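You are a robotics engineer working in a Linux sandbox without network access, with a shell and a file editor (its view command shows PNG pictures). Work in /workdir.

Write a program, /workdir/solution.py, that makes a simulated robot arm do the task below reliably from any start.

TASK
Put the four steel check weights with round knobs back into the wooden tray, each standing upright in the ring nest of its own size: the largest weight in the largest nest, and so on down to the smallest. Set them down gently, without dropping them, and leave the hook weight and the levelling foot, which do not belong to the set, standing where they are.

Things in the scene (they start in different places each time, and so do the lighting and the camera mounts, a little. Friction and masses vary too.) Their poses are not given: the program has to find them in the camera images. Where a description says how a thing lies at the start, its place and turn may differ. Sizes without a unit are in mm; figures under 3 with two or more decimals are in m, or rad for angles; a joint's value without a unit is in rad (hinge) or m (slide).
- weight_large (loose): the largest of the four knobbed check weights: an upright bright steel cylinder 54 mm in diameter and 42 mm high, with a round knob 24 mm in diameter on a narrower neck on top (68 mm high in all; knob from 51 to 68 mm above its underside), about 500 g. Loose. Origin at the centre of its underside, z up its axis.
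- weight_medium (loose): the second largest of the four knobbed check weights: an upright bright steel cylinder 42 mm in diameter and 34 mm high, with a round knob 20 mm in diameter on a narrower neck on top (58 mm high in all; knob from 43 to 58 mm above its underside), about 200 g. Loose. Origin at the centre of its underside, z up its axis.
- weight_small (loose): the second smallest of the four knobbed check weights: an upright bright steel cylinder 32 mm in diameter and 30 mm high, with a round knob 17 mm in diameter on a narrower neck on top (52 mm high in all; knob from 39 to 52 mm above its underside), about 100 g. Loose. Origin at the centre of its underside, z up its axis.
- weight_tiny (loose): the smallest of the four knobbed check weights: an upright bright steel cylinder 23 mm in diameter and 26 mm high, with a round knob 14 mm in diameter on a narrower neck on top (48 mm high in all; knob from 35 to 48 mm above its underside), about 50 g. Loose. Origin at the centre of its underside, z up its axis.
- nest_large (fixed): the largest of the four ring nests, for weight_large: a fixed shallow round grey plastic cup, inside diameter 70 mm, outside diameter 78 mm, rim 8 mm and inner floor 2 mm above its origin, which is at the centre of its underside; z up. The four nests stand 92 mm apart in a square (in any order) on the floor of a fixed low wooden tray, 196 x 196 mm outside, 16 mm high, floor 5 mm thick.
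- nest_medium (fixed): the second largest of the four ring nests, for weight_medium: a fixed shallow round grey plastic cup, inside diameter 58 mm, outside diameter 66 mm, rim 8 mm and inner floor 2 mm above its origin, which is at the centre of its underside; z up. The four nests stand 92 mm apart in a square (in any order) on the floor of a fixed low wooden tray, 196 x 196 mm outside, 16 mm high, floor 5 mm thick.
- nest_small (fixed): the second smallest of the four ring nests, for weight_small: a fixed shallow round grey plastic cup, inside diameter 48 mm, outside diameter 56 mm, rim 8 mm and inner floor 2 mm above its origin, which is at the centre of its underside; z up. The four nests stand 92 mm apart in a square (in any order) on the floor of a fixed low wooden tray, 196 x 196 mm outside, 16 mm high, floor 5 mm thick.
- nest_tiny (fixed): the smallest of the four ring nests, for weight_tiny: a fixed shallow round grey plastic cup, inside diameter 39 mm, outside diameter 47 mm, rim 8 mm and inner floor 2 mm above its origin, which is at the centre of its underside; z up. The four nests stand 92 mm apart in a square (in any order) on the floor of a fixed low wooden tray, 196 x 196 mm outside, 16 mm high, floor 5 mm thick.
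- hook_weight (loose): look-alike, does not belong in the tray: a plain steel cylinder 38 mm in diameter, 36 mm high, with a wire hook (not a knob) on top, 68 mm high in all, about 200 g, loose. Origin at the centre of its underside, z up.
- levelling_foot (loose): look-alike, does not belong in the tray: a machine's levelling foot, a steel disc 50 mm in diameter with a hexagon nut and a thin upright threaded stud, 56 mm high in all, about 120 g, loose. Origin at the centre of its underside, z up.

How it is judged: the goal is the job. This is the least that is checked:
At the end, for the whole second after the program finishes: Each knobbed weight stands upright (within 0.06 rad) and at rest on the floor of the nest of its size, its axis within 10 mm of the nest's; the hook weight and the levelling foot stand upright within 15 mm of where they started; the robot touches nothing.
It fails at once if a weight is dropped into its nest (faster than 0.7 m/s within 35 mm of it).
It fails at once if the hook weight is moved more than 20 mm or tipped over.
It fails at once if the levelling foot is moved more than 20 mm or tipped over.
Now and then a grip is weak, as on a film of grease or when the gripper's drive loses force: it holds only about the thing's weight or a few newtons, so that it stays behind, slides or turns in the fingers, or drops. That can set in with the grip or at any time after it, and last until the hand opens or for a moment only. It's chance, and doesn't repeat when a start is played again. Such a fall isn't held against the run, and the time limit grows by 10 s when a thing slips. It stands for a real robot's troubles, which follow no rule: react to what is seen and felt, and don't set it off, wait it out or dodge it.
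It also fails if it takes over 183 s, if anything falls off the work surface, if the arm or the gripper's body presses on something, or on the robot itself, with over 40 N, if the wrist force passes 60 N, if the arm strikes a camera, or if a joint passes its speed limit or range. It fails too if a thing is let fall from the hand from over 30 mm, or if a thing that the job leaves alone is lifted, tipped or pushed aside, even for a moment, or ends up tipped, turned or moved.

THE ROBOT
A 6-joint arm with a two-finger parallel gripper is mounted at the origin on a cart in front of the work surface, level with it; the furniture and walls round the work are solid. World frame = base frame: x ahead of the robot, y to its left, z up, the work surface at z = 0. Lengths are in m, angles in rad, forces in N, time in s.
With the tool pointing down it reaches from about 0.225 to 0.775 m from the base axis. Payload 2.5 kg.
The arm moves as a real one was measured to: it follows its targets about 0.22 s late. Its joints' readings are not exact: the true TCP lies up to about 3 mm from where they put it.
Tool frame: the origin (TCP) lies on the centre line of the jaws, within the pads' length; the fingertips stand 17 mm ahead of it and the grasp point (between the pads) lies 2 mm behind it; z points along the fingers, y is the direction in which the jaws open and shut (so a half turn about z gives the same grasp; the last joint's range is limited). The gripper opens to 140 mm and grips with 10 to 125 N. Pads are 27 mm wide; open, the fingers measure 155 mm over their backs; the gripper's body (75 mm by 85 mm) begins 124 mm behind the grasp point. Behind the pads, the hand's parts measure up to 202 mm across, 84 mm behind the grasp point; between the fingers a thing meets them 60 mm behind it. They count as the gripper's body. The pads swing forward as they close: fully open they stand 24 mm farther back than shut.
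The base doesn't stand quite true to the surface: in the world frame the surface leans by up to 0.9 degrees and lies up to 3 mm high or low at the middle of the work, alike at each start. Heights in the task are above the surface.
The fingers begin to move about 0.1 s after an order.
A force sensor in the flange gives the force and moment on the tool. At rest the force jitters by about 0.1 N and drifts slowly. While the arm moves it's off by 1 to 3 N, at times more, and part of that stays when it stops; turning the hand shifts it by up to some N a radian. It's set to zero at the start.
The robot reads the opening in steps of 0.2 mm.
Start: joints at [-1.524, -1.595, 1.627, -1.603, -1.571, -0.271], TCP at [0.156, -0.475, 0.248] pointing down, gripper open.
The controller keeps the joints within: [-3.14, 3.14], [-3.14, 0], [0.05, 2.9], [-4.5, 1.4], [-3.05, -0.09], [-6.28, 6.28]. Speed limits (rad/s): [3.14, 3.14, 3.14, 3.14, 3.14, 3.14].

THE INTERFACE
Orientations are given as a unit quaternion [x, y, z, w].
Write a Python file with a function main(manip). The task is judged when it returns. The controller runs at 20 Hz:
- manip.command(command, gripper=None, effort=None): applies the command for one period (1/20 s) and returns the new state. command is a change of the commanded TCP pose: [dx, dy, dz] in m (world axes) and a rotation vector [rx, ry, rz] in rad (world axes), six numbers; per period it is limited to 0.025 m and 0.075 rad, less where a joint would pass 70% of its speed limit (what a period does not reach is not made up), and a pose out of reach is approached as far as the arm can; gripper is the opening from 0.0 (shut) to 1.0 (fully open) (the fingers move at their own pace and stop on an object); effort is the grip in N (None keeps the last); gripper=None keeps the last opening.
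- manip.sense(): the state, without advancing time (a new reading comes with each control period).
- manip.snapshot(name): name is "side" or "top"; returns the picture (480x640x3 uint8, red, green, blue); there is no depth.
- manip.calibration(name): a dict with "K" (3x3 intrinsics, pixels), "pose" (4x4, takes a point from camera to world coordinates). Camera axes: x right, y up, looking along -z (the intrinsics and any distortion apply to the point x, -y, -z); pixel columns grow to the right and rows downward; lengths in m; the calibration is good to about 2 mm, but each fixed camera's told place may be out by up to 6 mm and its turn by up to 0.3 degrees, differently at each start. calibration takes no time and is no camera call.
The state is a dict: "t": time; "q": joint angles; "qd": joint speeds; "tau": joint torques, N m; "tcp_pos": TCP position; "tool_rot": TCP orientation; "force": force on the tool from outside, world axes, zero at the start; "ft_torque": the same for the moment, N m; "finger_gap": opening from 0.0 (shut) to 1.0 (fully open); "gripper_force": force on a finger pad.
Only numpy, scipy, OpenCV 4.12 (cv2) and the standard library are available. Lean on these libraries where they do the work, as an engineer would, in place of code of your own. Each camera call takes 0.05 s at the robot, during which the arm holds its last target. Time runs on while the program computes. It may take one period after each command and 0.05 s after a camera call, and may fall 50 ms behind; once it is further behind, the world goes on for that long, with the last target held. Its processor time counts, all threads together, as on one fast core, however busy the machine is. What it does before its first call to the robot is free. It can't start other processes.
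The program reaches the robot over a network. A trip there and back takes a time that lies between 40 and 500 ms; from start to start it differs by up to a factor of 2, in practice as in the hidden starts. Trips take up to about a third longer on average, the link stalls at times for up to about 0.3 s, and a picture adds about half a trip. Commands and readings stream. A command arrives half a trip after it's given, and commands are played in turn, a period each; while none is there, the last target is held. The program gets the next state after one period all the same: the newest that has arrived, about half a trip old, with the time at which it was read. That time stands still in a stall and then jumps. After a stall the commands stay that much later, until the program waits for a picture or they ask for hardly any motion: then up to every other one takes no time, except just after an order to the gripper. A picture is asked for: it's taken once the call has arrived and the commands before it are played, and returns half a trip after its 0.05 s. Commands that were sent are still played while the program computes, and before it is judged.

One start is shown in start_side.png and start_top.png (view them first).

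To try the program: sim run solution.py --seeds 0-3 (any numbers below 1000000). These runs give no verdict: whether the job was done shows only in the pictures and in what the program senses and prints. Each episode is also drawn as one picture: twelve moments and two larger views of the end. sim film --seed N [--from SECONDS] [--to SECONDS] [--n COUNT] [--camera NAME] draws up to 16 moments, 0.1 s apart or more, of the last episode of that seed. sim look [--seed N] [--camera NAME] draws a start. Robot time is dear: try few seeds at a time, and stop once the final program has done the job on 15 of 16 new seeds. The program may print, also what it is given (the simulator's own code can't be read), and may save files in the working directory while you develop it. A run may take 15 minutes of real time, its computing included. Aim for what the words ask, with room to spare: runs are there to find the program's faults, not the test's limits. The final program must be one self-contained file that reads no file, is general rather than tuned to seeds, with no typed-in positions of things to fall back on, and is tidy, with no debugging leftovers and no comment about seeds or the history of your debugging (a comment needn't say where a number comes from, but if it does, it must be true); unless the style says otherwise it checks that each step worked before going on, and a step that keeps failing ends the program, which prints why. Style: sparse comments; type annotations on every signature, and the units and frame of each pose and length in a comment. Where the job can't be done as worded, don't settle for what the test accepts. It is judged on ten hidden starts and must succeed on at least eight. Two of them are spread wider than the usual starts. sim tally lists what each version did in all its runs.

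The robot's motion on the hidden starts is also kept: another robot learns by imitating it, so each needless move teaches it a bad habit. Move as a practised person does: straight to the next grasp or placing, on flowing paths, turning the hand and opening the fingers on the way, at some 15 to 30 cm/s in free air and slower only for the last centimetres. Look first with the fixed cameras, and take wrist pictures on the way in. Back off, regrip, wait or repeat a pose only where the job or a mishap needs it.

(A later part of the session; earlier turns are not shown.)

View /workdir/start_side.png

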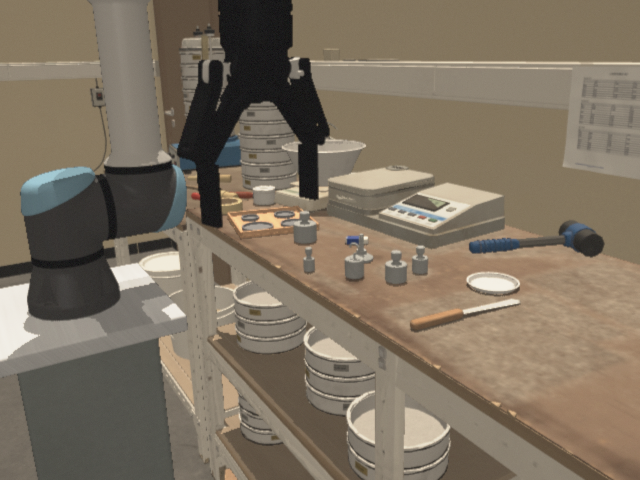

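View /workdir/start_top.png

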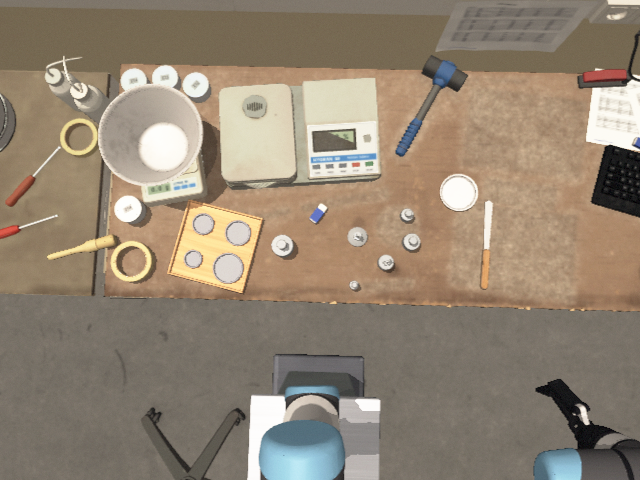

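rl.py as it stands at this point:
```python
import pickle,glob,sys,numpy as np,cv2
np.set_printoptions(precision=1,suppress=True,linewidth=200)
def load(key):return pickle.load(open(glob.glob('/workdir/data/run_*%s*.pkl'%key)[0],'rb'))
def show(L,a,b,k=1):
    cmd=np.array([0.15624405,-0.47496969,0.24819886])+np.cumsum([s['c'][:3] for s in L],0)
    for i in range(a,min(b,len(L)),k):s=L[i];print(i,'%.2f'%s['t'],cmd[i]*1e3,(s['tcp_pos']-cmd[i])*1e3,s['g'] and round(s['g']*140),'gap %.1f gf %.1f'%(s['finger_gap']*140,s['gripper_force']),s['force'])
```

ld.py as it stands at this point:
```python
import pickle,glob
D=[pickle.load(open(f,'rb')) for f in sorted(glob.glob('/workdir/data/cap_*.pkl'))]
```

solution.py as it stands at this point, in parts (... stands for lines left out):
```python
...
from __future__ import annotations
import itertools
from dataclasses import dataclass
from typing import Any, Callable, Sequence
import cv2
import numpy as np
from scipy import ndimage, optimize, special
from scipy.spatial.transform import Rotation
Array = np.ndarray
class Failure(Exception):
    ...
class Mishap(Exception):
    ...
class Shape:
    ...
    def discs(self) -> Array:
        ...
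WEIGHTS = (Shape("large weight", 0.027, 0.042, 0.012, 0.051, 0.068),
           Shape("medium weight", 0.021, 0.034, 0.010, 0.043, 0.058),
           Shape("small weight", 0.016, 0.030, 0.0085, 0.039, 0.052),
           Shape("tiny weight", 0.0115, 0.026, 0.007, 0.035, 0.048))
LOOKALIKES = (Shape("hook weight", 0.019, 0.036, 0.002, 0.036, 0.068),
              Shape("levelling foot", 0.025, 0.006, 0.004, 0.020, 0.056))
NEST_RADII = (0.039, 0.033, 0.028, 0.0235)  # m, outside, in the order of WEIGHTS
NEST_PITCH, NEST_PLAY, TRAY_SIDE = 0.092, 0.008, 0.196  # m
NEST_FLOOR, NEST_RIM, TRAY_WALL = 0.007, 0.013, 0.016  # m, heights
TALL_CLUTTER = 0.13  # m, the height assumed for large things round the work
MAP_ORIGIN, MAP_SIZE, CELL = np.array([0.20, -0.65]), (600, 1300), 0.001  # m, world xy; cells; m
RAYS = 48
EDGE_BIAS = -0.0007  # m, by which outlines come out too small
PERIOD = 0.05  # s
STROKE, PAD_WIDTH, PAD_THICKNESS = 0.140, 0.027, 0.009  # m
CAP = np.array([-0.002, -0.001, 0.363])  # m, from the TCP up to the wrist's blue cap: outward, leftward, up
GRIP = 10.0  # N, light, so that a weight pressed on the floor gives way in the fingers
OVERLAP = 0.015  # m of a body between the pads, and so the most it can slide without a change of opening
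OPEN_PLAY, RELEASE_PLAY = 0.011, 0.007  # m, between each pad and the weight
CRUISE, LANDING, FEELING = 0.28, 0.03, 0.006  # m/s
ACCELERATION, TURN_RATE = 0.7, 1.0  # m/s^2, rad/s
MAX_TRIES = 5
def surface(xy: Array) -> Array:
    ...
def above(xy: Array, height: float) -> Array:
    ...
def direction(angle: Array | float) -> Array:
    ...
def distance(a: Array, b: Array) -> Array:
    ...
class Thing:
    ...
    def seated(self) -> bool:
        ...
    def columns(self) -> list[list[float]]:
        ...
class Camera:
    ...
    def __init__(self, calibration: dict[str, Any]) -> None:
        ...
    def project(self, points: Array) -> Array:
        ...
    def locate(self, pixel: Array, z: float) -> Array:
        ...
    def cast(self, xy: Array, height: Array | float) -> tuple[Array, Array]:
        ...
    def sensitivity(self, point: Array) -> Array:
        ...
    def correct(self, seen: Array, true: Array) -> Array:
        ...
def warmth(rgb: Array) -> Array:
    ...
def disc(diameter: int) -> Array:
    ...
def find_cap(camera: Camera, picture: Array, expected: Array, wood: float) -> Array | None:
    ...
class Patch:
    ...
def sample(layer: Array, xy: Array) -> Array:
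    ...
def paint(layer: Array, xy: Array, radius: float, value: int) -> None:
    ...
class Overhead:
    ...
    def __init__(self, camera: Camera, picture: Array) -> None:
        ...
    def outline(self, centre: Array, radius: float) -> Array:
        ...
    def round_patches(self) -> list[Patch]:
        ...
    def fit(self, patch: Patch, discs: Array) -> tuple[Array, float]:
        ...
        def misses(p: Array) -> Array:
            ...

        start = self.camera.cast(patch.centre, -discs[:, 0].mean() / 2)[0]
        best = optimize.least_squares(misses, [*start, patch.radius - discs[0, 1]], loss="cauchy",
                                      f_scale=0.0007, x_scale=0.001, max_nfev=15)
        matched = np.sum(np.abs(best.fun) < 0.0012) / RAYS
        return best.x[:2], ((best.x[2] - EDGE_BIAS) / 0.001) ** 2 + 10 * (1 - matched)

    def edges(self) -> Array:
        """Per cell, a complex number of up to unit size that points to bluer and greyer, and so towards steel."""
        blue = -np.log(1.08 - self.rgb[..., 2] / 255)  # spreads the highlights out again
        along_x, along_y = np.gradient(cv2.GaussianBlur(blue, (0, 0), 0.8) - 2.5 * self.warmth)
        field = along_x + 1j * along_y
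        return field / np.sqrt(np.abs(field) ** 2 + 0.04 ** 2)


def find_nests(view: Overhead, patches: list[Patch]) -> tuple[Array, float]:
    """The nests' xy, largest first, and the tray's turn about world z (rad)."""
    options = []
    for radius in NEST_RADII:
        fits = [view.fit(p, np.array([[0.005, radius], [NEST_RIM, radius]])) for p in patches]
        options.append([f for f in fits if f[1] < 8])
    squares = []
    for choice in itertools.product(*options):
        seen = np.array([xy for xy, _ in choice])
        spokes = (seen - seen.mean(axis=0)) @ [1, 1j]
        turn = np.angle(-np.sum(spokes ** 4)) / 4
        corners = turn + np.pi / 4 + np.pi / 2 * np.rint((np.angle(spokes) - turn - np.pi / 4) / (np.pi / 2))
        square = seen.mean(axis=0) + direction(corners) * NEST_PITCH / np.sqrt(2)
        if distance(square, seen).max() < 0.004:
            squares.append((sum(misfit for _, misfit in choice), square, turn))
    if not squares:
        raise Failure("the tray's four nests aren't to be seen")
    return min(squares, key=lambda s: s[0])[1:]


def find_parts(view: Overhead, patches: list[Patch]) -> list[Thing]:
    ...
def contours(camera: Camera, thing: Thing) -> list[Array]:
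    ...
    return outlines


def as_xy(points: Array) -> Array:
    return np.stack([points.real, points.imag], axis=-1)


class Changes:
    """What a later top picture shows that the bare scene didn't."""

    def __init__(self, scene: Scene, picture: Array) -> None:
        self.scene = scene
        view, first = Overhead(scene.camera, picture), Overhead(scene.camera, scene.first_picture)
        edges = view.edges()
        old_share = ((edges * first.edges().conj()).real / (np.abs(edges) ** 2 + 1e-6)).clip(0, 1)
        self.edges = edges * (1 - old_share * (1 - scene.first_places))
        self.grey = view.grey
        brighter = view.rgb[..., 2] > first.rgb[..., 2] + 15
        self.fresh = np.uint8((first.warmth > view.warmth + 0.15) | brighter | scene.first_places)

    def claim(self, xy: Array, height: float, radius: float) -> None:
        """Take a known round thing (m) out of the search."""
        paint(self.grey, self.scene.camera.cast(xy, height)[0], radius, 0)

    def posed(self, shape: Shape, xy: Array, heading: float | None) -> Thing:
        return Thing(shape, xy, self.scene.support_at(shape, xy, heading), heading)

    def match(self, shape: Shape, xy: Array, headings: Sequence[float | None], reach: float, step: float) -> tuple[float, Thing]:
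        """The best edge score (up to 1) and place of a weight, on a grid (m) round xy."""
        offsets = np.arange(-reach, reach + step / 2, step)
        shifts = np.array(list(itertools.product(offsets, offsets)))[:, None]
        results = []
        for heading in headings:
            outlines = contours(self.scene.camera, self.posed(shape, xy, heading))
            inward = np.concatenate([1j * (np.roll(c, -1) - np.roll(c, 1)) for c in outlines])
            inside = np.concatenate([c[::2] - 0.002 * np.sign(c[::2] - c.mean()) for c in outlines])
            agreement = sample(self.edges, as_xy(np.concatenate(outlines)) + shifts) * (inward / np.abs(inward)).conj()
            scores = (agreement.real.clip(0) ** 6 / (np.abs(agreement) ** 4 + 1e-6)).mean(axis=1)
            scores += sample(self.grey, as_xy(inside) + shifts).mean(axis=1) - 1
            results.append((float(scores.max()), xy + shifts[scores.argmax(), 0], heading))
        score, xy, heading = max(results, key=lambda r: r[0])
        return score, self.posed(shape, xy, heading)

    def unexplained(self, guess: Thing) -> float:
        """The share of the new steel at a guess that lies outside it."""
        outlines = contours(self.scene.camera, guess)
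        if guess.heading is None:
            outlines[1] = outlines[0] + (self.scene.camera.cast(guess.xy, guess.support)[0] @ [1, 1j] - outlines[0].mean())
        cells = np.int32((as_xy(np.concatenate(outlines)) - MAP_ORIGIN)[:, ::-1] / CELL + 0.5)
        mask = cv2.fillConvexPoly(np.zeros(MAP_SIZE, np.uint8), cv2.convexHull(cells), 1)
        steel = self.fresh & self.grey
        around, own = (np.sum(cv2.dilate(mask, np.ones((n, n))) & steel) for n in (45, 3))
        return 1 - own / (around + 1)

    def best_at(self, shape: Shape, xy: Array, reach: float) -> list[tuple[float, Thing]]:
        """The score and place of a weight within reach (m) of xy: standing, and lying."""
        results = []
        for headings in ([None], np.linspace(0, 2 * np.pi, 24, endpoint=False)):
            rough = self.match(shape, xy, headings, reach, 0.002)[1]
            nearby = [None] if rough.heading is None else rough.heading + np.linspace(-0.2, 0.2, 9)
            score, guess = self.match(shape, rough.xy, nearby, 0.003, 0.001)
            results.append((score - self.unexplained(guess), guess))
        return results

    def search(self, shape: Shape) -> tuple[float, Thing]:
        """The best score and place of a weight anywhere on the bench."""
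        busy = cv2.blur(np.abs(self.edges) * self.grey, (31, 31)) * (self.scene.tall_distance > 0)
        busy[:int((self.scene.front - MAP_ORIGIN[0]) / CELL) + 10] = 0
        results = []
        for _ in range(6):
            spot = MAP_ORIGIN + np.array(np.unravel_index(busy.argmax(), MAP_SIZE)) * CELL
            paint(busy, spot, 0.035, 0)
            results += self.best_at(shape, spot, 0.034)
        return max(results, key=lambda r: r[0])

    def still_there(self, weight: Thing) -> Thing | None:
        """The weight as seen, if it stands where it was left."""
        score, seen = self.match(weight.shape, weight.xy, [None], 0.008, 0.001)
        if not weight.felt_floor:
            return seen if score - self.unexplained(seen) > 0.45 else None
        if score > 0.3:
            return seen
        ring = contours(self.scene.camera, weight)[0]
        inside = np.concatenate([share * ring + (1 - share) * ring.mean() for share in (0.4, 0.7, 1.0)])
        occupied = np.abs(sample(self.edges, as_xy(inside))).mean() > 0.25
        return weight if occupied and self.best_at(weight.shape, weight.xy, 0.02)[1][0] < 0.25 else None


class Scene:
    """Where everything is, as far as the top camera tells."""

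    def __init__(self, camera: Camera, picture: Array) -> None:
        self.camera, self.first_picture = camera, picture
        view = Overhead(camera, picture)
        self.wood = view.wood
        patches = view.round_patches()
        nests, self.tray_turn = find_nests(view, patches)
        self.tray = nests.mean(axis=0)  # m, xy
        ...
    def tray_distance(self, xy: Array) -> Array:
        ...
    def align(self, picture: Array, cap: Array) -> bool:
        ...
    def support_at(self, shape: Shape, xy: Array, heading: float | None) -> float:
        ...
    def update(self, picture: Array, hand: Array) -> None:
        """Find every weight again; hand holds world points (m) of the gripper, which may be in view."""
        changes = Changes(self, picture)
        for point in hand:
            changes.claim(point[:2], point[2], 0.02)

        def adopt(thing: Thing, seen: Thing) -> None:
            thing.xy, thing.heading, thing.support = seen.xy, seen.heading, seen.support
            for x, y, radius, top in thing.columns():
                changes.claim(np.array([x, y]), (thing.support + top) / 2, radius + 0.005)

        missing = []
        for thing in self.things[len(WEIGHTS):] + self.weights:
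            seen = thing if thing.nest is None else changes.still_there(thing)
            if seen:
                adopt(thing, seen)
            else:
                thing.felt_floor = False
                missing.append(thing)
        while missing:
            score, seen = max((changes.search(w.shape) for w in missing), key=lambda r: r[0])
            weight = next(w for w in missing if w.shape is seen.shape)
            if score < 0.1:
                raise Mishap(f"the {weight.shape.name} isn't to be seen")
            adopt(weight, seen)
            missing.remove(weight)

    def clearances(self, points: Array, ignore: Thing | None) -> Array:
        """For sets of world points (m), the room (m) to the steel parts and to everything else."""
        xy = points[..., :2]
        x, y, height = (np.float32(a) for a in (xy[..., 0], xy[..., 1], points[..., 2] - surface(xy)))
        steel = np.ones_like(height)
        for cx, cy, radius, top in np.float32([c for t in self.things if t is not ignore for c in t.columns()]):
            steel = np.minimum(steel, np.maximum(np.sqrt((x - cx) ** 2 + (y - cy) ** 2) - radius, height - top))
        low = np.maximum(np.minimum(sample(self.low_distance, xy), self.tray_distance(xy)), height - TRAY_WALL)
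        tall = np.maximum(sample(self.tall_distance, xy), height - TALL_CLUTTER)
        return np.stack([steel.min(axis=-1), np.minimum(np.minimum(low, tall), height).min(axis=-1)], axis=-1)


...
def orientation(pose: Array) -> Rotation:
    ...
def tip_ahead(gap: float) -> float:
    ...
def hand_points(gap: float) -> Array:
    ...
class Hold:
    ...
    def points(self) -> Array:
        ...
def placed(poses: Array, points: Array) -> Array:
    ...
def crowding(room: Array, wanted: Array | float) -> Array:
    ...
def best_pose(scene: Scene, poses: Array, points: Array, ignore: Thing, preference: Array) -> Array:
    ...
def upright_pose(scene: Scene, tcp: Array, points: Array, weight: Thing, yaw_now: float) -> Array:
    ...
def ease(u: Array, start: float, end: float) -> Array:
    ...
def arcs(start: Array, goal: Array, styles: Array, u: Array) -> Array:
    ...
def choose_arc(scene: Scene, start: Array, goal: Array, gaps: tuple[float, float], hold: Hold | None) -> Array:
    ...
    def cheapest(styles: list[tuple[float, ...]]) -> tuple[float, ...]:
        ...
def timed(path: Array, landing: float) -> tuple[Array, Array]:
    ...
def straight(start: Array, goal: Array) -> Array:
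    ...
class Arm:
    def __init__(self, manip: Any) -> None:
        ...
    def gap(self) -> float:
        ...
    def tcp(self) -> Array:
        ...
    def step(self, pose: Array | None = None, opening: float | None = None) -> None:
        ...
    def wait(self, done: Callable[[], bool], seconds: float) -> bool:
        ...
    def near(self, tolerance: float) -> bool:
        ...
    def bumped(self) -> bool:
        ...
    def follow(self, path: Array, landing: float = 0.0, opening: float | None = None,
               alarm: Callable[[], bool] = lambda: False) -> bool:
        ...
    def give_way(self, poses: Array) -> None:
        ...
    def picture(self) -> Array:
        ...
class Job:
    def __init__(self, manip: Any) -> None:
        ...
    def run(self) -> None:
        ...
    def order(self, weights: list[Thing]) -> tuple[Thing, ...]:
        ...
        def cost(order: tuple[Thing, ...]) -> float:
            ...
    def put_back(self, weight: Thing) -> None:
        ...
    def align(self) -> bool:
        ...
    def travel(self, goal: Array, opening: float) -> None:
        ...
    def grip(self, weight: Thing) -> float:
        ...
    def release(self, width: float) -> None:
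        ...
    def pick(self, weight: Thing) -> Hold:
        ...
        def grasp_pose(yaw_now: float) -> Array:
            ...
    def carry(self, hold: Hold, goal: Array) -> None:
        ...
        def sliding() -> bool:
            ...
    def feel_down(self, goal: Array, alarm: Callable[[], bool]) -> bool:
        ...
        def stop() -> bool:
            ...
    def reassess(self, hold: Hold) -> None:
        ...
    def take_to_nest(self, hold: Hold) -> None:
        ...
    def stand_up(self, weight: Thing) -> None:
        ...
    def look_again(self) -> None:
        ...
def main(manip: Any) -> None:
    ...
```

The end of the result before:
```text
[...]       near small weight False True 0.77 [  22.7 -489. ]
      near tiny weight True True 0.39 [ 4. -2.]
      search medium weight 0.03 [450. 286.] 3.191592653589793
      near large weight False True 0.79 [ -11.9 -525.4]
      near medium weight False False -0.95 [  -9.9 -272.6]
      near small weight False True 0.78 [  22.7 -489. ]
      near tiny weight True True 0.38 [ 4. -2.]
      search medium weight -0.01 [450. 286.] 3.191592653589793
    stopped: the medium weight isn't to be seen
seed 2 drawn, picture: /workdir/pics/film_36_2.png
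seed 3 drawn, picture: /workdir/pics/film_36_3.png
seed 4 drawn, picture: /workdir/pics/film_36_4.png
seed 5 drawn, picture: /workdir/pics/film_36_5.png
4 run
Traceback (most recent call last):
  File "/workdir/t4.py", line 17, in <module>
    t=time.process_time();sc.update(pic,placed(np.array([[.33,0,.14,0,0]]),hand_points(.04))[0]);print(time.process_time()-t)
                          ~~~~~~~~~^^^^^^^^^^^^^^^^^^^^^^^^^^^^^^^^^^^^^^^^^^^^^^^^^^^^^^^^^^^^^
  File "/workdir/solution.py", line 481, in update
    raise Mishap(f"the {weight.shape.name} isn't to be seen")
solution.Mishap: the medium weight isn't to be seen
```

```bash
cd /workdir; cat > v1.py <<'E'
from rl import *
from solution import *
rows=[]
for key,k in (('195055797541',6),('195020618363',4),('195056716551',4)):
    L,pics,ev,cal=load(key);top=pics[k][0];side,st=pics[k-1]
    sc=Scene(Camera(cal),pics[0][0]);c=Changes(sc,top);p=np.int32((sc.tray-MAP_ORIGIN)*1000)
    crop=lambda a:cv2.resize(a[p[0]-120:p[0]+120,p[1]-150:p[1]+120],None,fx=2.2,fy=2.2)
    u=Camera(st['side']).project(above(sc.tray,.02)).astype(int)
    rows.append(np.hstack([crop(Overhead(sc.camera,top).rgb).astype(np.uint8),crop(np.dstack([c.grey*120,(c.fresh&c.grey)*120,np.abs(c.edges)*255]).astype(np.uint8)),cv2.resize(side[u[1]-48:u[1]+40,u[0]-50:u[0]+60],None,fx=6,fy=6,interpolation=cv2.INTER_CUBIC)]))
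cv2.imwrite('pics/z.png',np.vstack(rows)[...,::-1])
E
python3 v1.py
```

View /workdir/pics/z.png

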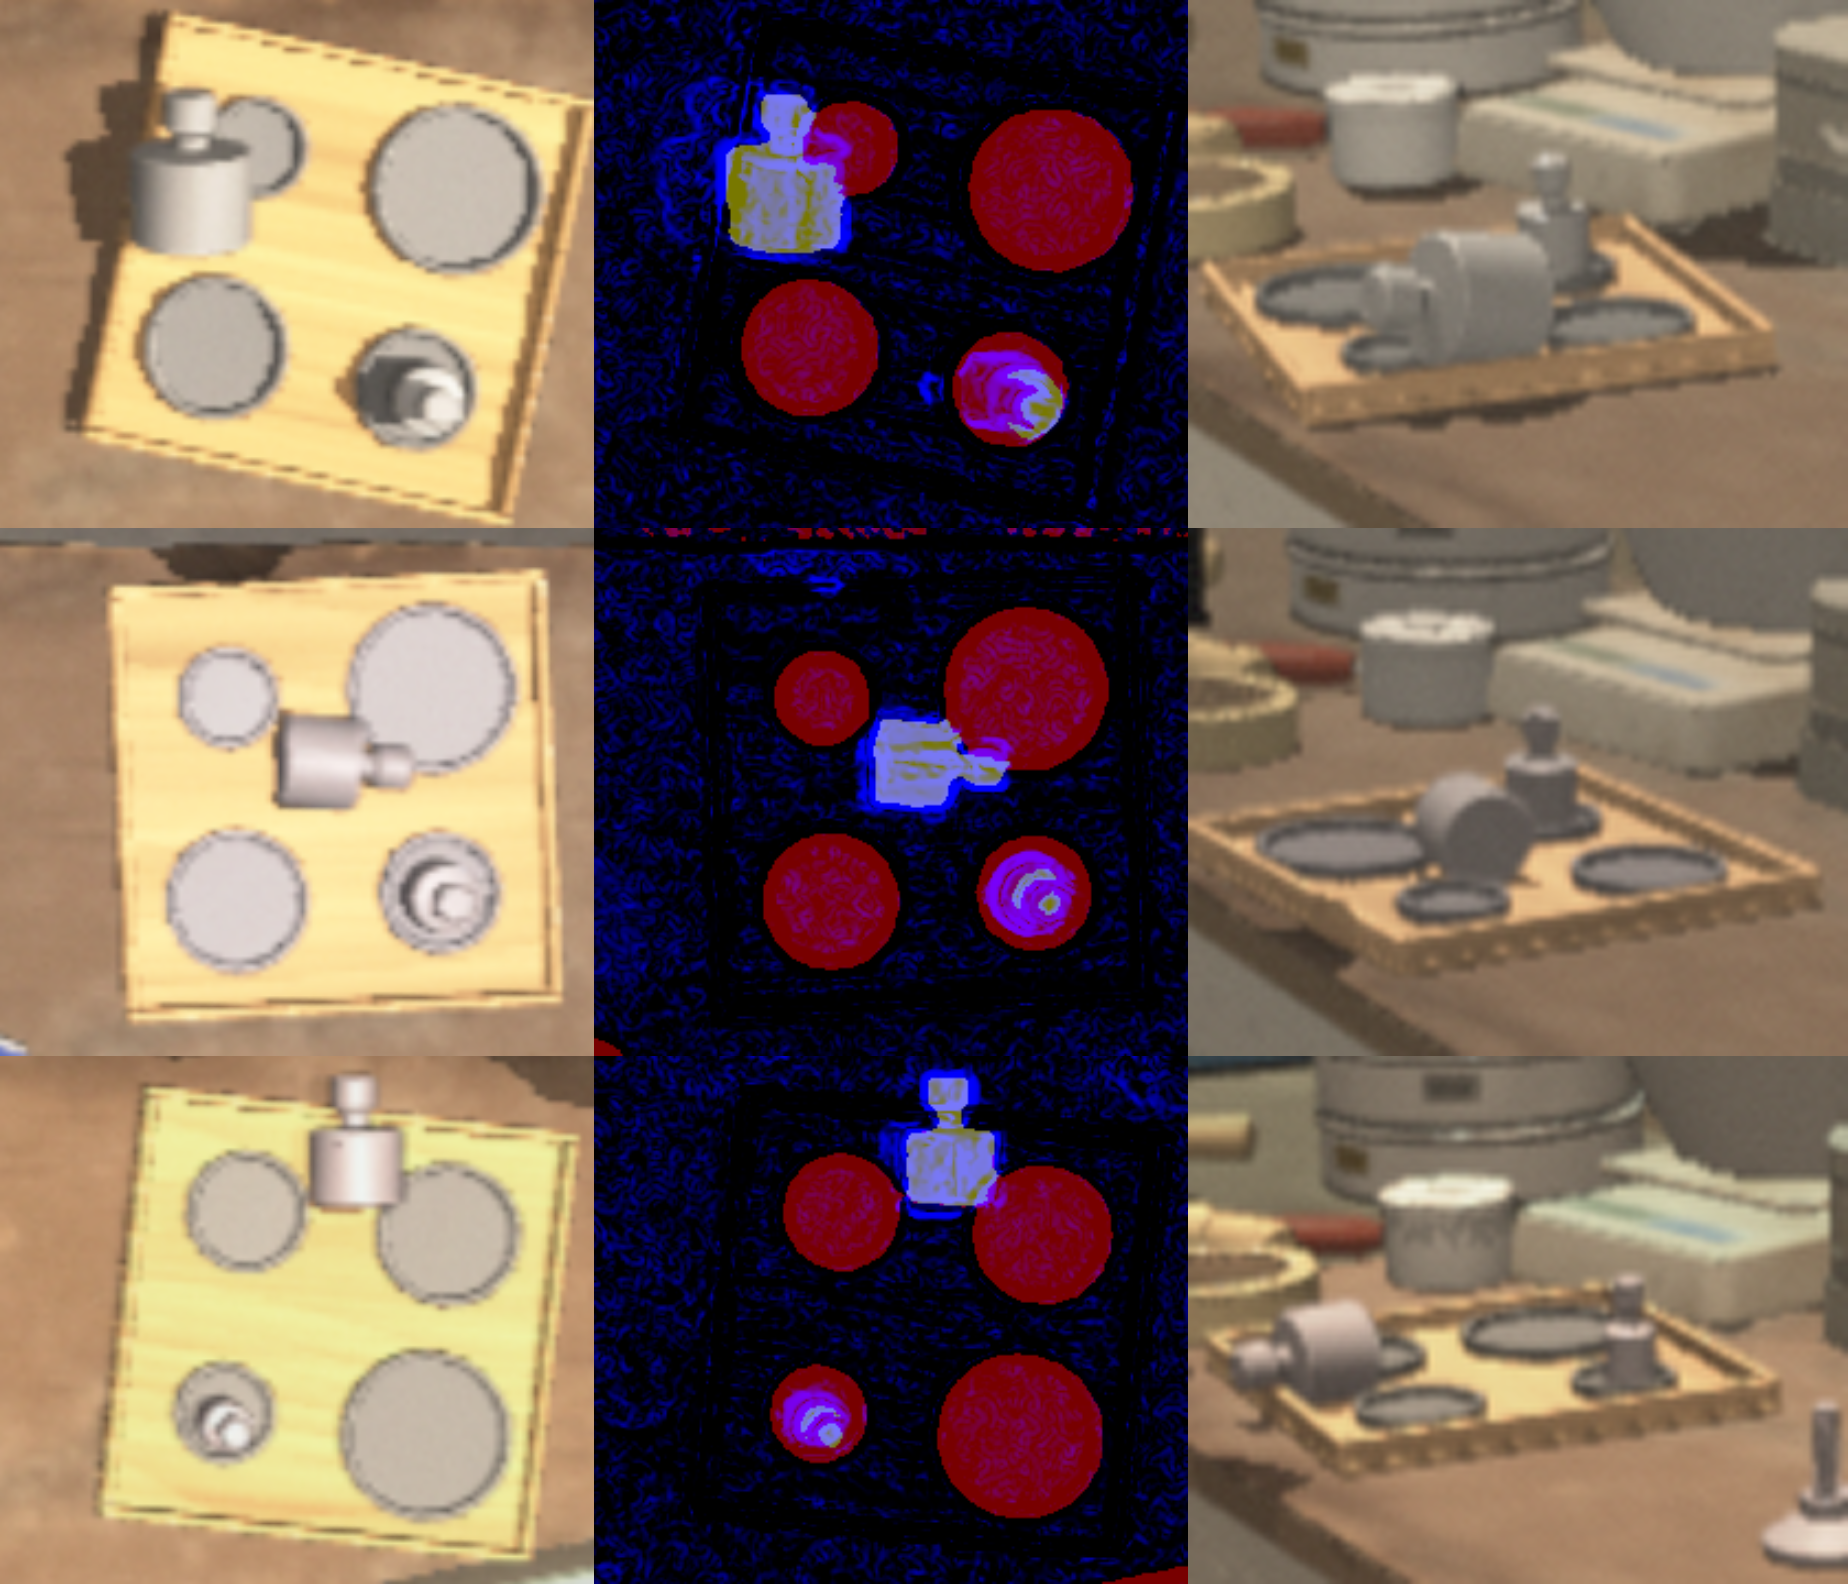

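```bash
cd /workdir; python3 - <<'E'
s=open('solution.py').read()
def rep(a,b):
    global s
    assert s.count(a)==1,(s.count(a),a);s=s.replace(a,b)
a=s.index("    def edges(self)");b=s.index("def find_nests")
s=s[:a]+'''    def edges(self, colour: float) -> Array:
        """Per cell, a complex number of up to unit size that points to brighter and, weighted by colour, greyer."""
        blue = -np.log(1.08 - self.rgb[..., 2] / 255)  # spreads the highlights out again
        along_x, along_y = np.gradient(cv2.GaussianBlur(blue, (0, 0), 0.8) - colour * self.warmth)
        field = along_x + 1j * along_y
        return field / np.sqrt(np.abs(field) ** 2 + 0.035 ** 2)


'''+s[b:]
a=s.index("class Changes:");b=s.index("class Scene:")
s=s[:a]+'''class Changes:
    """What a later top picture shows that the bare scene didn't."""

    def __init__(self, scene: Scene, picture: Array) -> None:
        self.scene = scene
        view, first = Overhead(scene.camera, picture), Overhead(scene.camera, scene.first_picture)
        known = scene.first_places == 0

        def new_edges(colour: float) -> Array:
            edges = view.edges(colour)
            return edges * (1 - known * ((edges * first.edges(colour).conj()).real / (np.abs(edges) ** 2 + 1e-6)).clip(0, 1))

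        self.top_edges, self.side_edges = new_edges(0.0), new_edges(6.0)
        greyer = np.where(known, first.warmth - view.warmth > 0.18, view.grey > 0)
        altered = cv2.blur(np.abs(view.rgb - first.rgb).mean(axis=2), (3, 3)) > 6
        self.steel = np.float32(np.select([greyer, altered & (view.grey > 0), view.grey > 0], [1, 0.6, -0.3], -1))

    def claim(self, xy: Array, height: float, radius: float) -> None:
        """Take a known round thing (m) out of the search."""
        paint(self.steel, self.scene.camera.cast(xy, height)[0], radius, -1)

    def posed(self, shape: Shape, xy: Array, heading: float | None) -> Thing:
        return Thing(shape, xy, self.scene.support_at(shape, xy, heading), heading)

    def cover(self, guess: Thing, outlines: list[Array], reach: int) -> Array:
        """How well steel fills a weight's outlines, for every shift of up to reach cells."""
        s, half = guess.shape, 75
        corner = np.rint((guess.xy - MAP_ORIGIN) / CELL) - half
        if guess.heading is None:
            foot = self.scene.camera.cast(guess.xy, guess.support)[0] @ [1, 1j]
            outlines = [np.append(outlines[0], outlines[0] - outlines[0].mean() + foot)]
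        mask = np.zeros((2 * half + 1, 2 * half + 1), np.float32)
        for outline in outlines:
            cells = np.int32(((as_xy(outline) - MAP_ORIGIN) / CELL - corner)[:, ::-1] + 0.5)
            cv2.fillConvexPoly(mask, cv2.convexHull(cells), 1)
        window = cv2.getRectSubPix(self.steel, (2 * (half + reach) + 1,) * 2, tuple(corner[::-1] + half))
        area = 2 * (s.radius * s.shoulder + s.top_radius * (s.height - s.shoulder)) / CELL ** 2
        return cv2.matchTemplate(window, mask, cv2.TM_CCORR) / area

    def match(self, shape: Shape, xy: Array, headings: Sequence[float | None], reach: int, step: int) -> tuple[float, Thing]:
        """The best score and place of a weight, on a grid round xy; reach and step in cells."""
        offsets = np.arange(-reach, reach + 1, step) * CELL
        shifts = np.array(list(itertools.product(offsets, offsets)))[:, None]
        results = []
        for heading in headings:
            guess = self.posed(shape, xy, heading)
            outlines = contours(self.scene.camera, guess)
            inward = np.sign(np.concatenate([1j * (np.roll(c, -1) - np.roll(c, 1)) for c in outlines]))
            edges = self.top_edges if heading is None else self.side_edges
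            along = sample(edges, as_xy(np.concatenate(outlines)) + shifts) * inward.conj()
            squarely = (along.real.clip(0) if heading is None else along.real) ** 4 / (np.abs(along) ** 2 + 1e-6)
            scores = squarely.mean(axis=1) * (1.5 if heading is None else 1) + self.cover(guess, outlines, reach)[::step, ::step].ravel()
            results.append((float(scores.max()), xy + shifts[scores.argmax(), 0], heading))
        score, xy, heading = max(results, key=lambda r: r[0])
        return score, self.posed(shape, xy, heading)

    def best_at(self, shape: Shape, xy: Array) -> list[tuple[float, Thing]]:
        """The best score and place of a weight near xy: standing, and lying."""
        results = []
        for headings in ([None], np.linspace(0, 2 * np.pi, 24, endpoint=False)):
            rough = self.match(shape, xy, headings, 30, 3)[1]
            nearby = [None] if rough.heading is None else rough.heading + np.linspace(-0.25, 0.25, 11)
            results.append(self.match(shape, rough.xy, nearby, 4, 1))
        return results

    def search(self, shape: Shape) -> tuple[float, Thing]:
        """The best score and place of a weight anywhere on the bench."""
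        busy = cv2.blur(self.steel.clip(0) * (1 + np.abs(self.top_edges)), (25, 25)) * (self.scene.tall_distance > 0)
        busy[:int((self.scene.front - MAP_ORIGIN[0]) / CELL) + 10] = 0
        results = []
        while not results or (len(results) < 10 and busy.max() > 0.3):
            spot = MAP_ORIGIN + np.array(np.unravel_index(busy.argmax(), MAP_SIZE)) * CELL
            paint(busy, spot, 0.035, 0)
            results += self.best_at(shape, spot)
        return max(results, key=lambda r: r[0])

    def still_there(self, weight: Thing) -> Thing | None:
        """The weight as seen, if it stands where it was left."""
        score, seen = self.match(weight.shape, weight.xy, [None], 8, 1)
        if weight.felt_floor:
            return seen if score > 0.6 else None
        return seen if score > max(0.9, self.best_at(weight.shape, weight.xy)[1][0]) else None


'''+s[b:]
a=s.index("        while missing:");b=s.index("    def clearances(")
s=s[:a]+'''        for weight in missing:
            score, seen = changes.search(weight.shape)
            if score < 0.6:
                raise Mishap(f"the {weight.shape.name} isn't to be seen")
            adopt(weight, seen)

'''+s[b:]
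open('solution.py','w').write(s)
w=open('wrap.txt').read().replace("[None],.008,.001","[None],8,1");open('wrap.txt','w').write(w)
E
cat > t5.py <<'E'
from ld import *;from solution import *;from rl import load;import time,sys
np.set_printoptions(precision=1,suppress=True,linewidth=200)
C=[]
S,L,first,caps,side,cal=pickle.load(open(glob.glob('data/e2_*')[0],'rb'));C.append((cal,first,caps[-1][0]))
for key,k in [('195055797541',6),('195020618363',4),('195056716551',4),('195024311993',4),('195024311993',10),('276932368916',-1),('275523048060',-1),('275649311672',-1)]+[(a,int(b)) for a,b in (x.split(':') for x in sys.argv[1:])]:
    L,pics,ev,cal=load(key);C.append((cal,pics[0][0],pics[k][0]))
ims=[]
for cal,first,pic in C:
    sc=Scene(Camera(cal),first);t=time.process_time()
    try:sc.update(pic,placed(np.array([[.30,0,.14,0,0]]),hand_points(.04))[0])
    except Mishap as e:print(e)
    t=time.process_time()-t;c=Changes(sc,pic)
    print('%.1f'%t,' | '.join('%s %s %.2f/%.2f n%.2f'%(w.shape.name[0],w.heading and round(w.heading,2),*[r[0] for r in c.best_at(w.shape,w.xy)],c.match(w.shape,w.nest,[None],8,1)[0]) for w in sc.weights))
    v=cv2.resize(Overhead(sc.camera,pic).rgb.astype(np.uint8),None,fx=1.5,fy=1.5)
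    for w in sc.weights:
        for p in as_xy(np.concatenate(contours(sc.camera,w))):cv2.circle(v,tuple(np.int32((p-MAP_ORIGIN)[::-1]*1500+.5).tolist()),1,(255,0,0),-1)
    ims.append(v[290:660,690:1590])
ims+=[ims[0]*0]*(len(ims)%2)
cv2.imwrite('pics/z.png',np.vstack([np.hstack(ims[i:i+2]) for i in range(0,len(ims),2)])[...,::-1])
E
python3 t5.py
```

View /workdir/pics/z.png

```text
1.6 l None 1.84/1.05 n-0.18 | m 1.83 1.08/1.16 n-0.27 | s None 1.58/0.79 n-0.25 | t 1.47 1.30/1.48 n-0.02
1.1 l 3.14 1.13/1.33 n0.19 | m None 1.78/1.01 n0.11 | s None 1.06/0.69 n1.06 | t None 1.42/0.41 n0.31
0.7 l None 1.81/1.05 n-0.21 | m 1.52 1.11/1.28 n-0.27 | s None 0.91/0.62 n0.94 | t None 1.39/0.28 n-0.13
1.2 l None 1.94/1.15 n0.68 | m 3.25 0.88/1.14 n0.62 | s None 1.69/0.80 n0.51 | t None 0.98/0.60 n0.99
1.0 l None 1.86/1.03 n0.14 | m 4.29 1.38/1.61 n-0.28 | s None 1.62/0.74 n-0.26 | t None 0.96/0.45 n0.95
1.5 l None 1.86/0.97 n0.32 | m None 1.75/0.94 n-0.28 | s None 1.61/0.75 n-0.25 | t 3.35 0.92/1.11 n0.95
1.7 l None 1.16/0.78 n1.19 | m None 1.04/0.71 n1.03 | s None 0.92/0.65 n0.89 | t None 0.74/0.51 n0.74
1.8 l None 1.47/0.83 n1.48 | m None 1.22/0.75 n1.24 | s None 1.16/0.61 n1.18 | t None 0.86/0.46 n0.88
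1.5 l None 1.30/0.74 n1.28 | m None 1.30/0.71 n1.29 | s None 1.12/0.57 n1.10 | t None 1.05/0.40 n1.06
```

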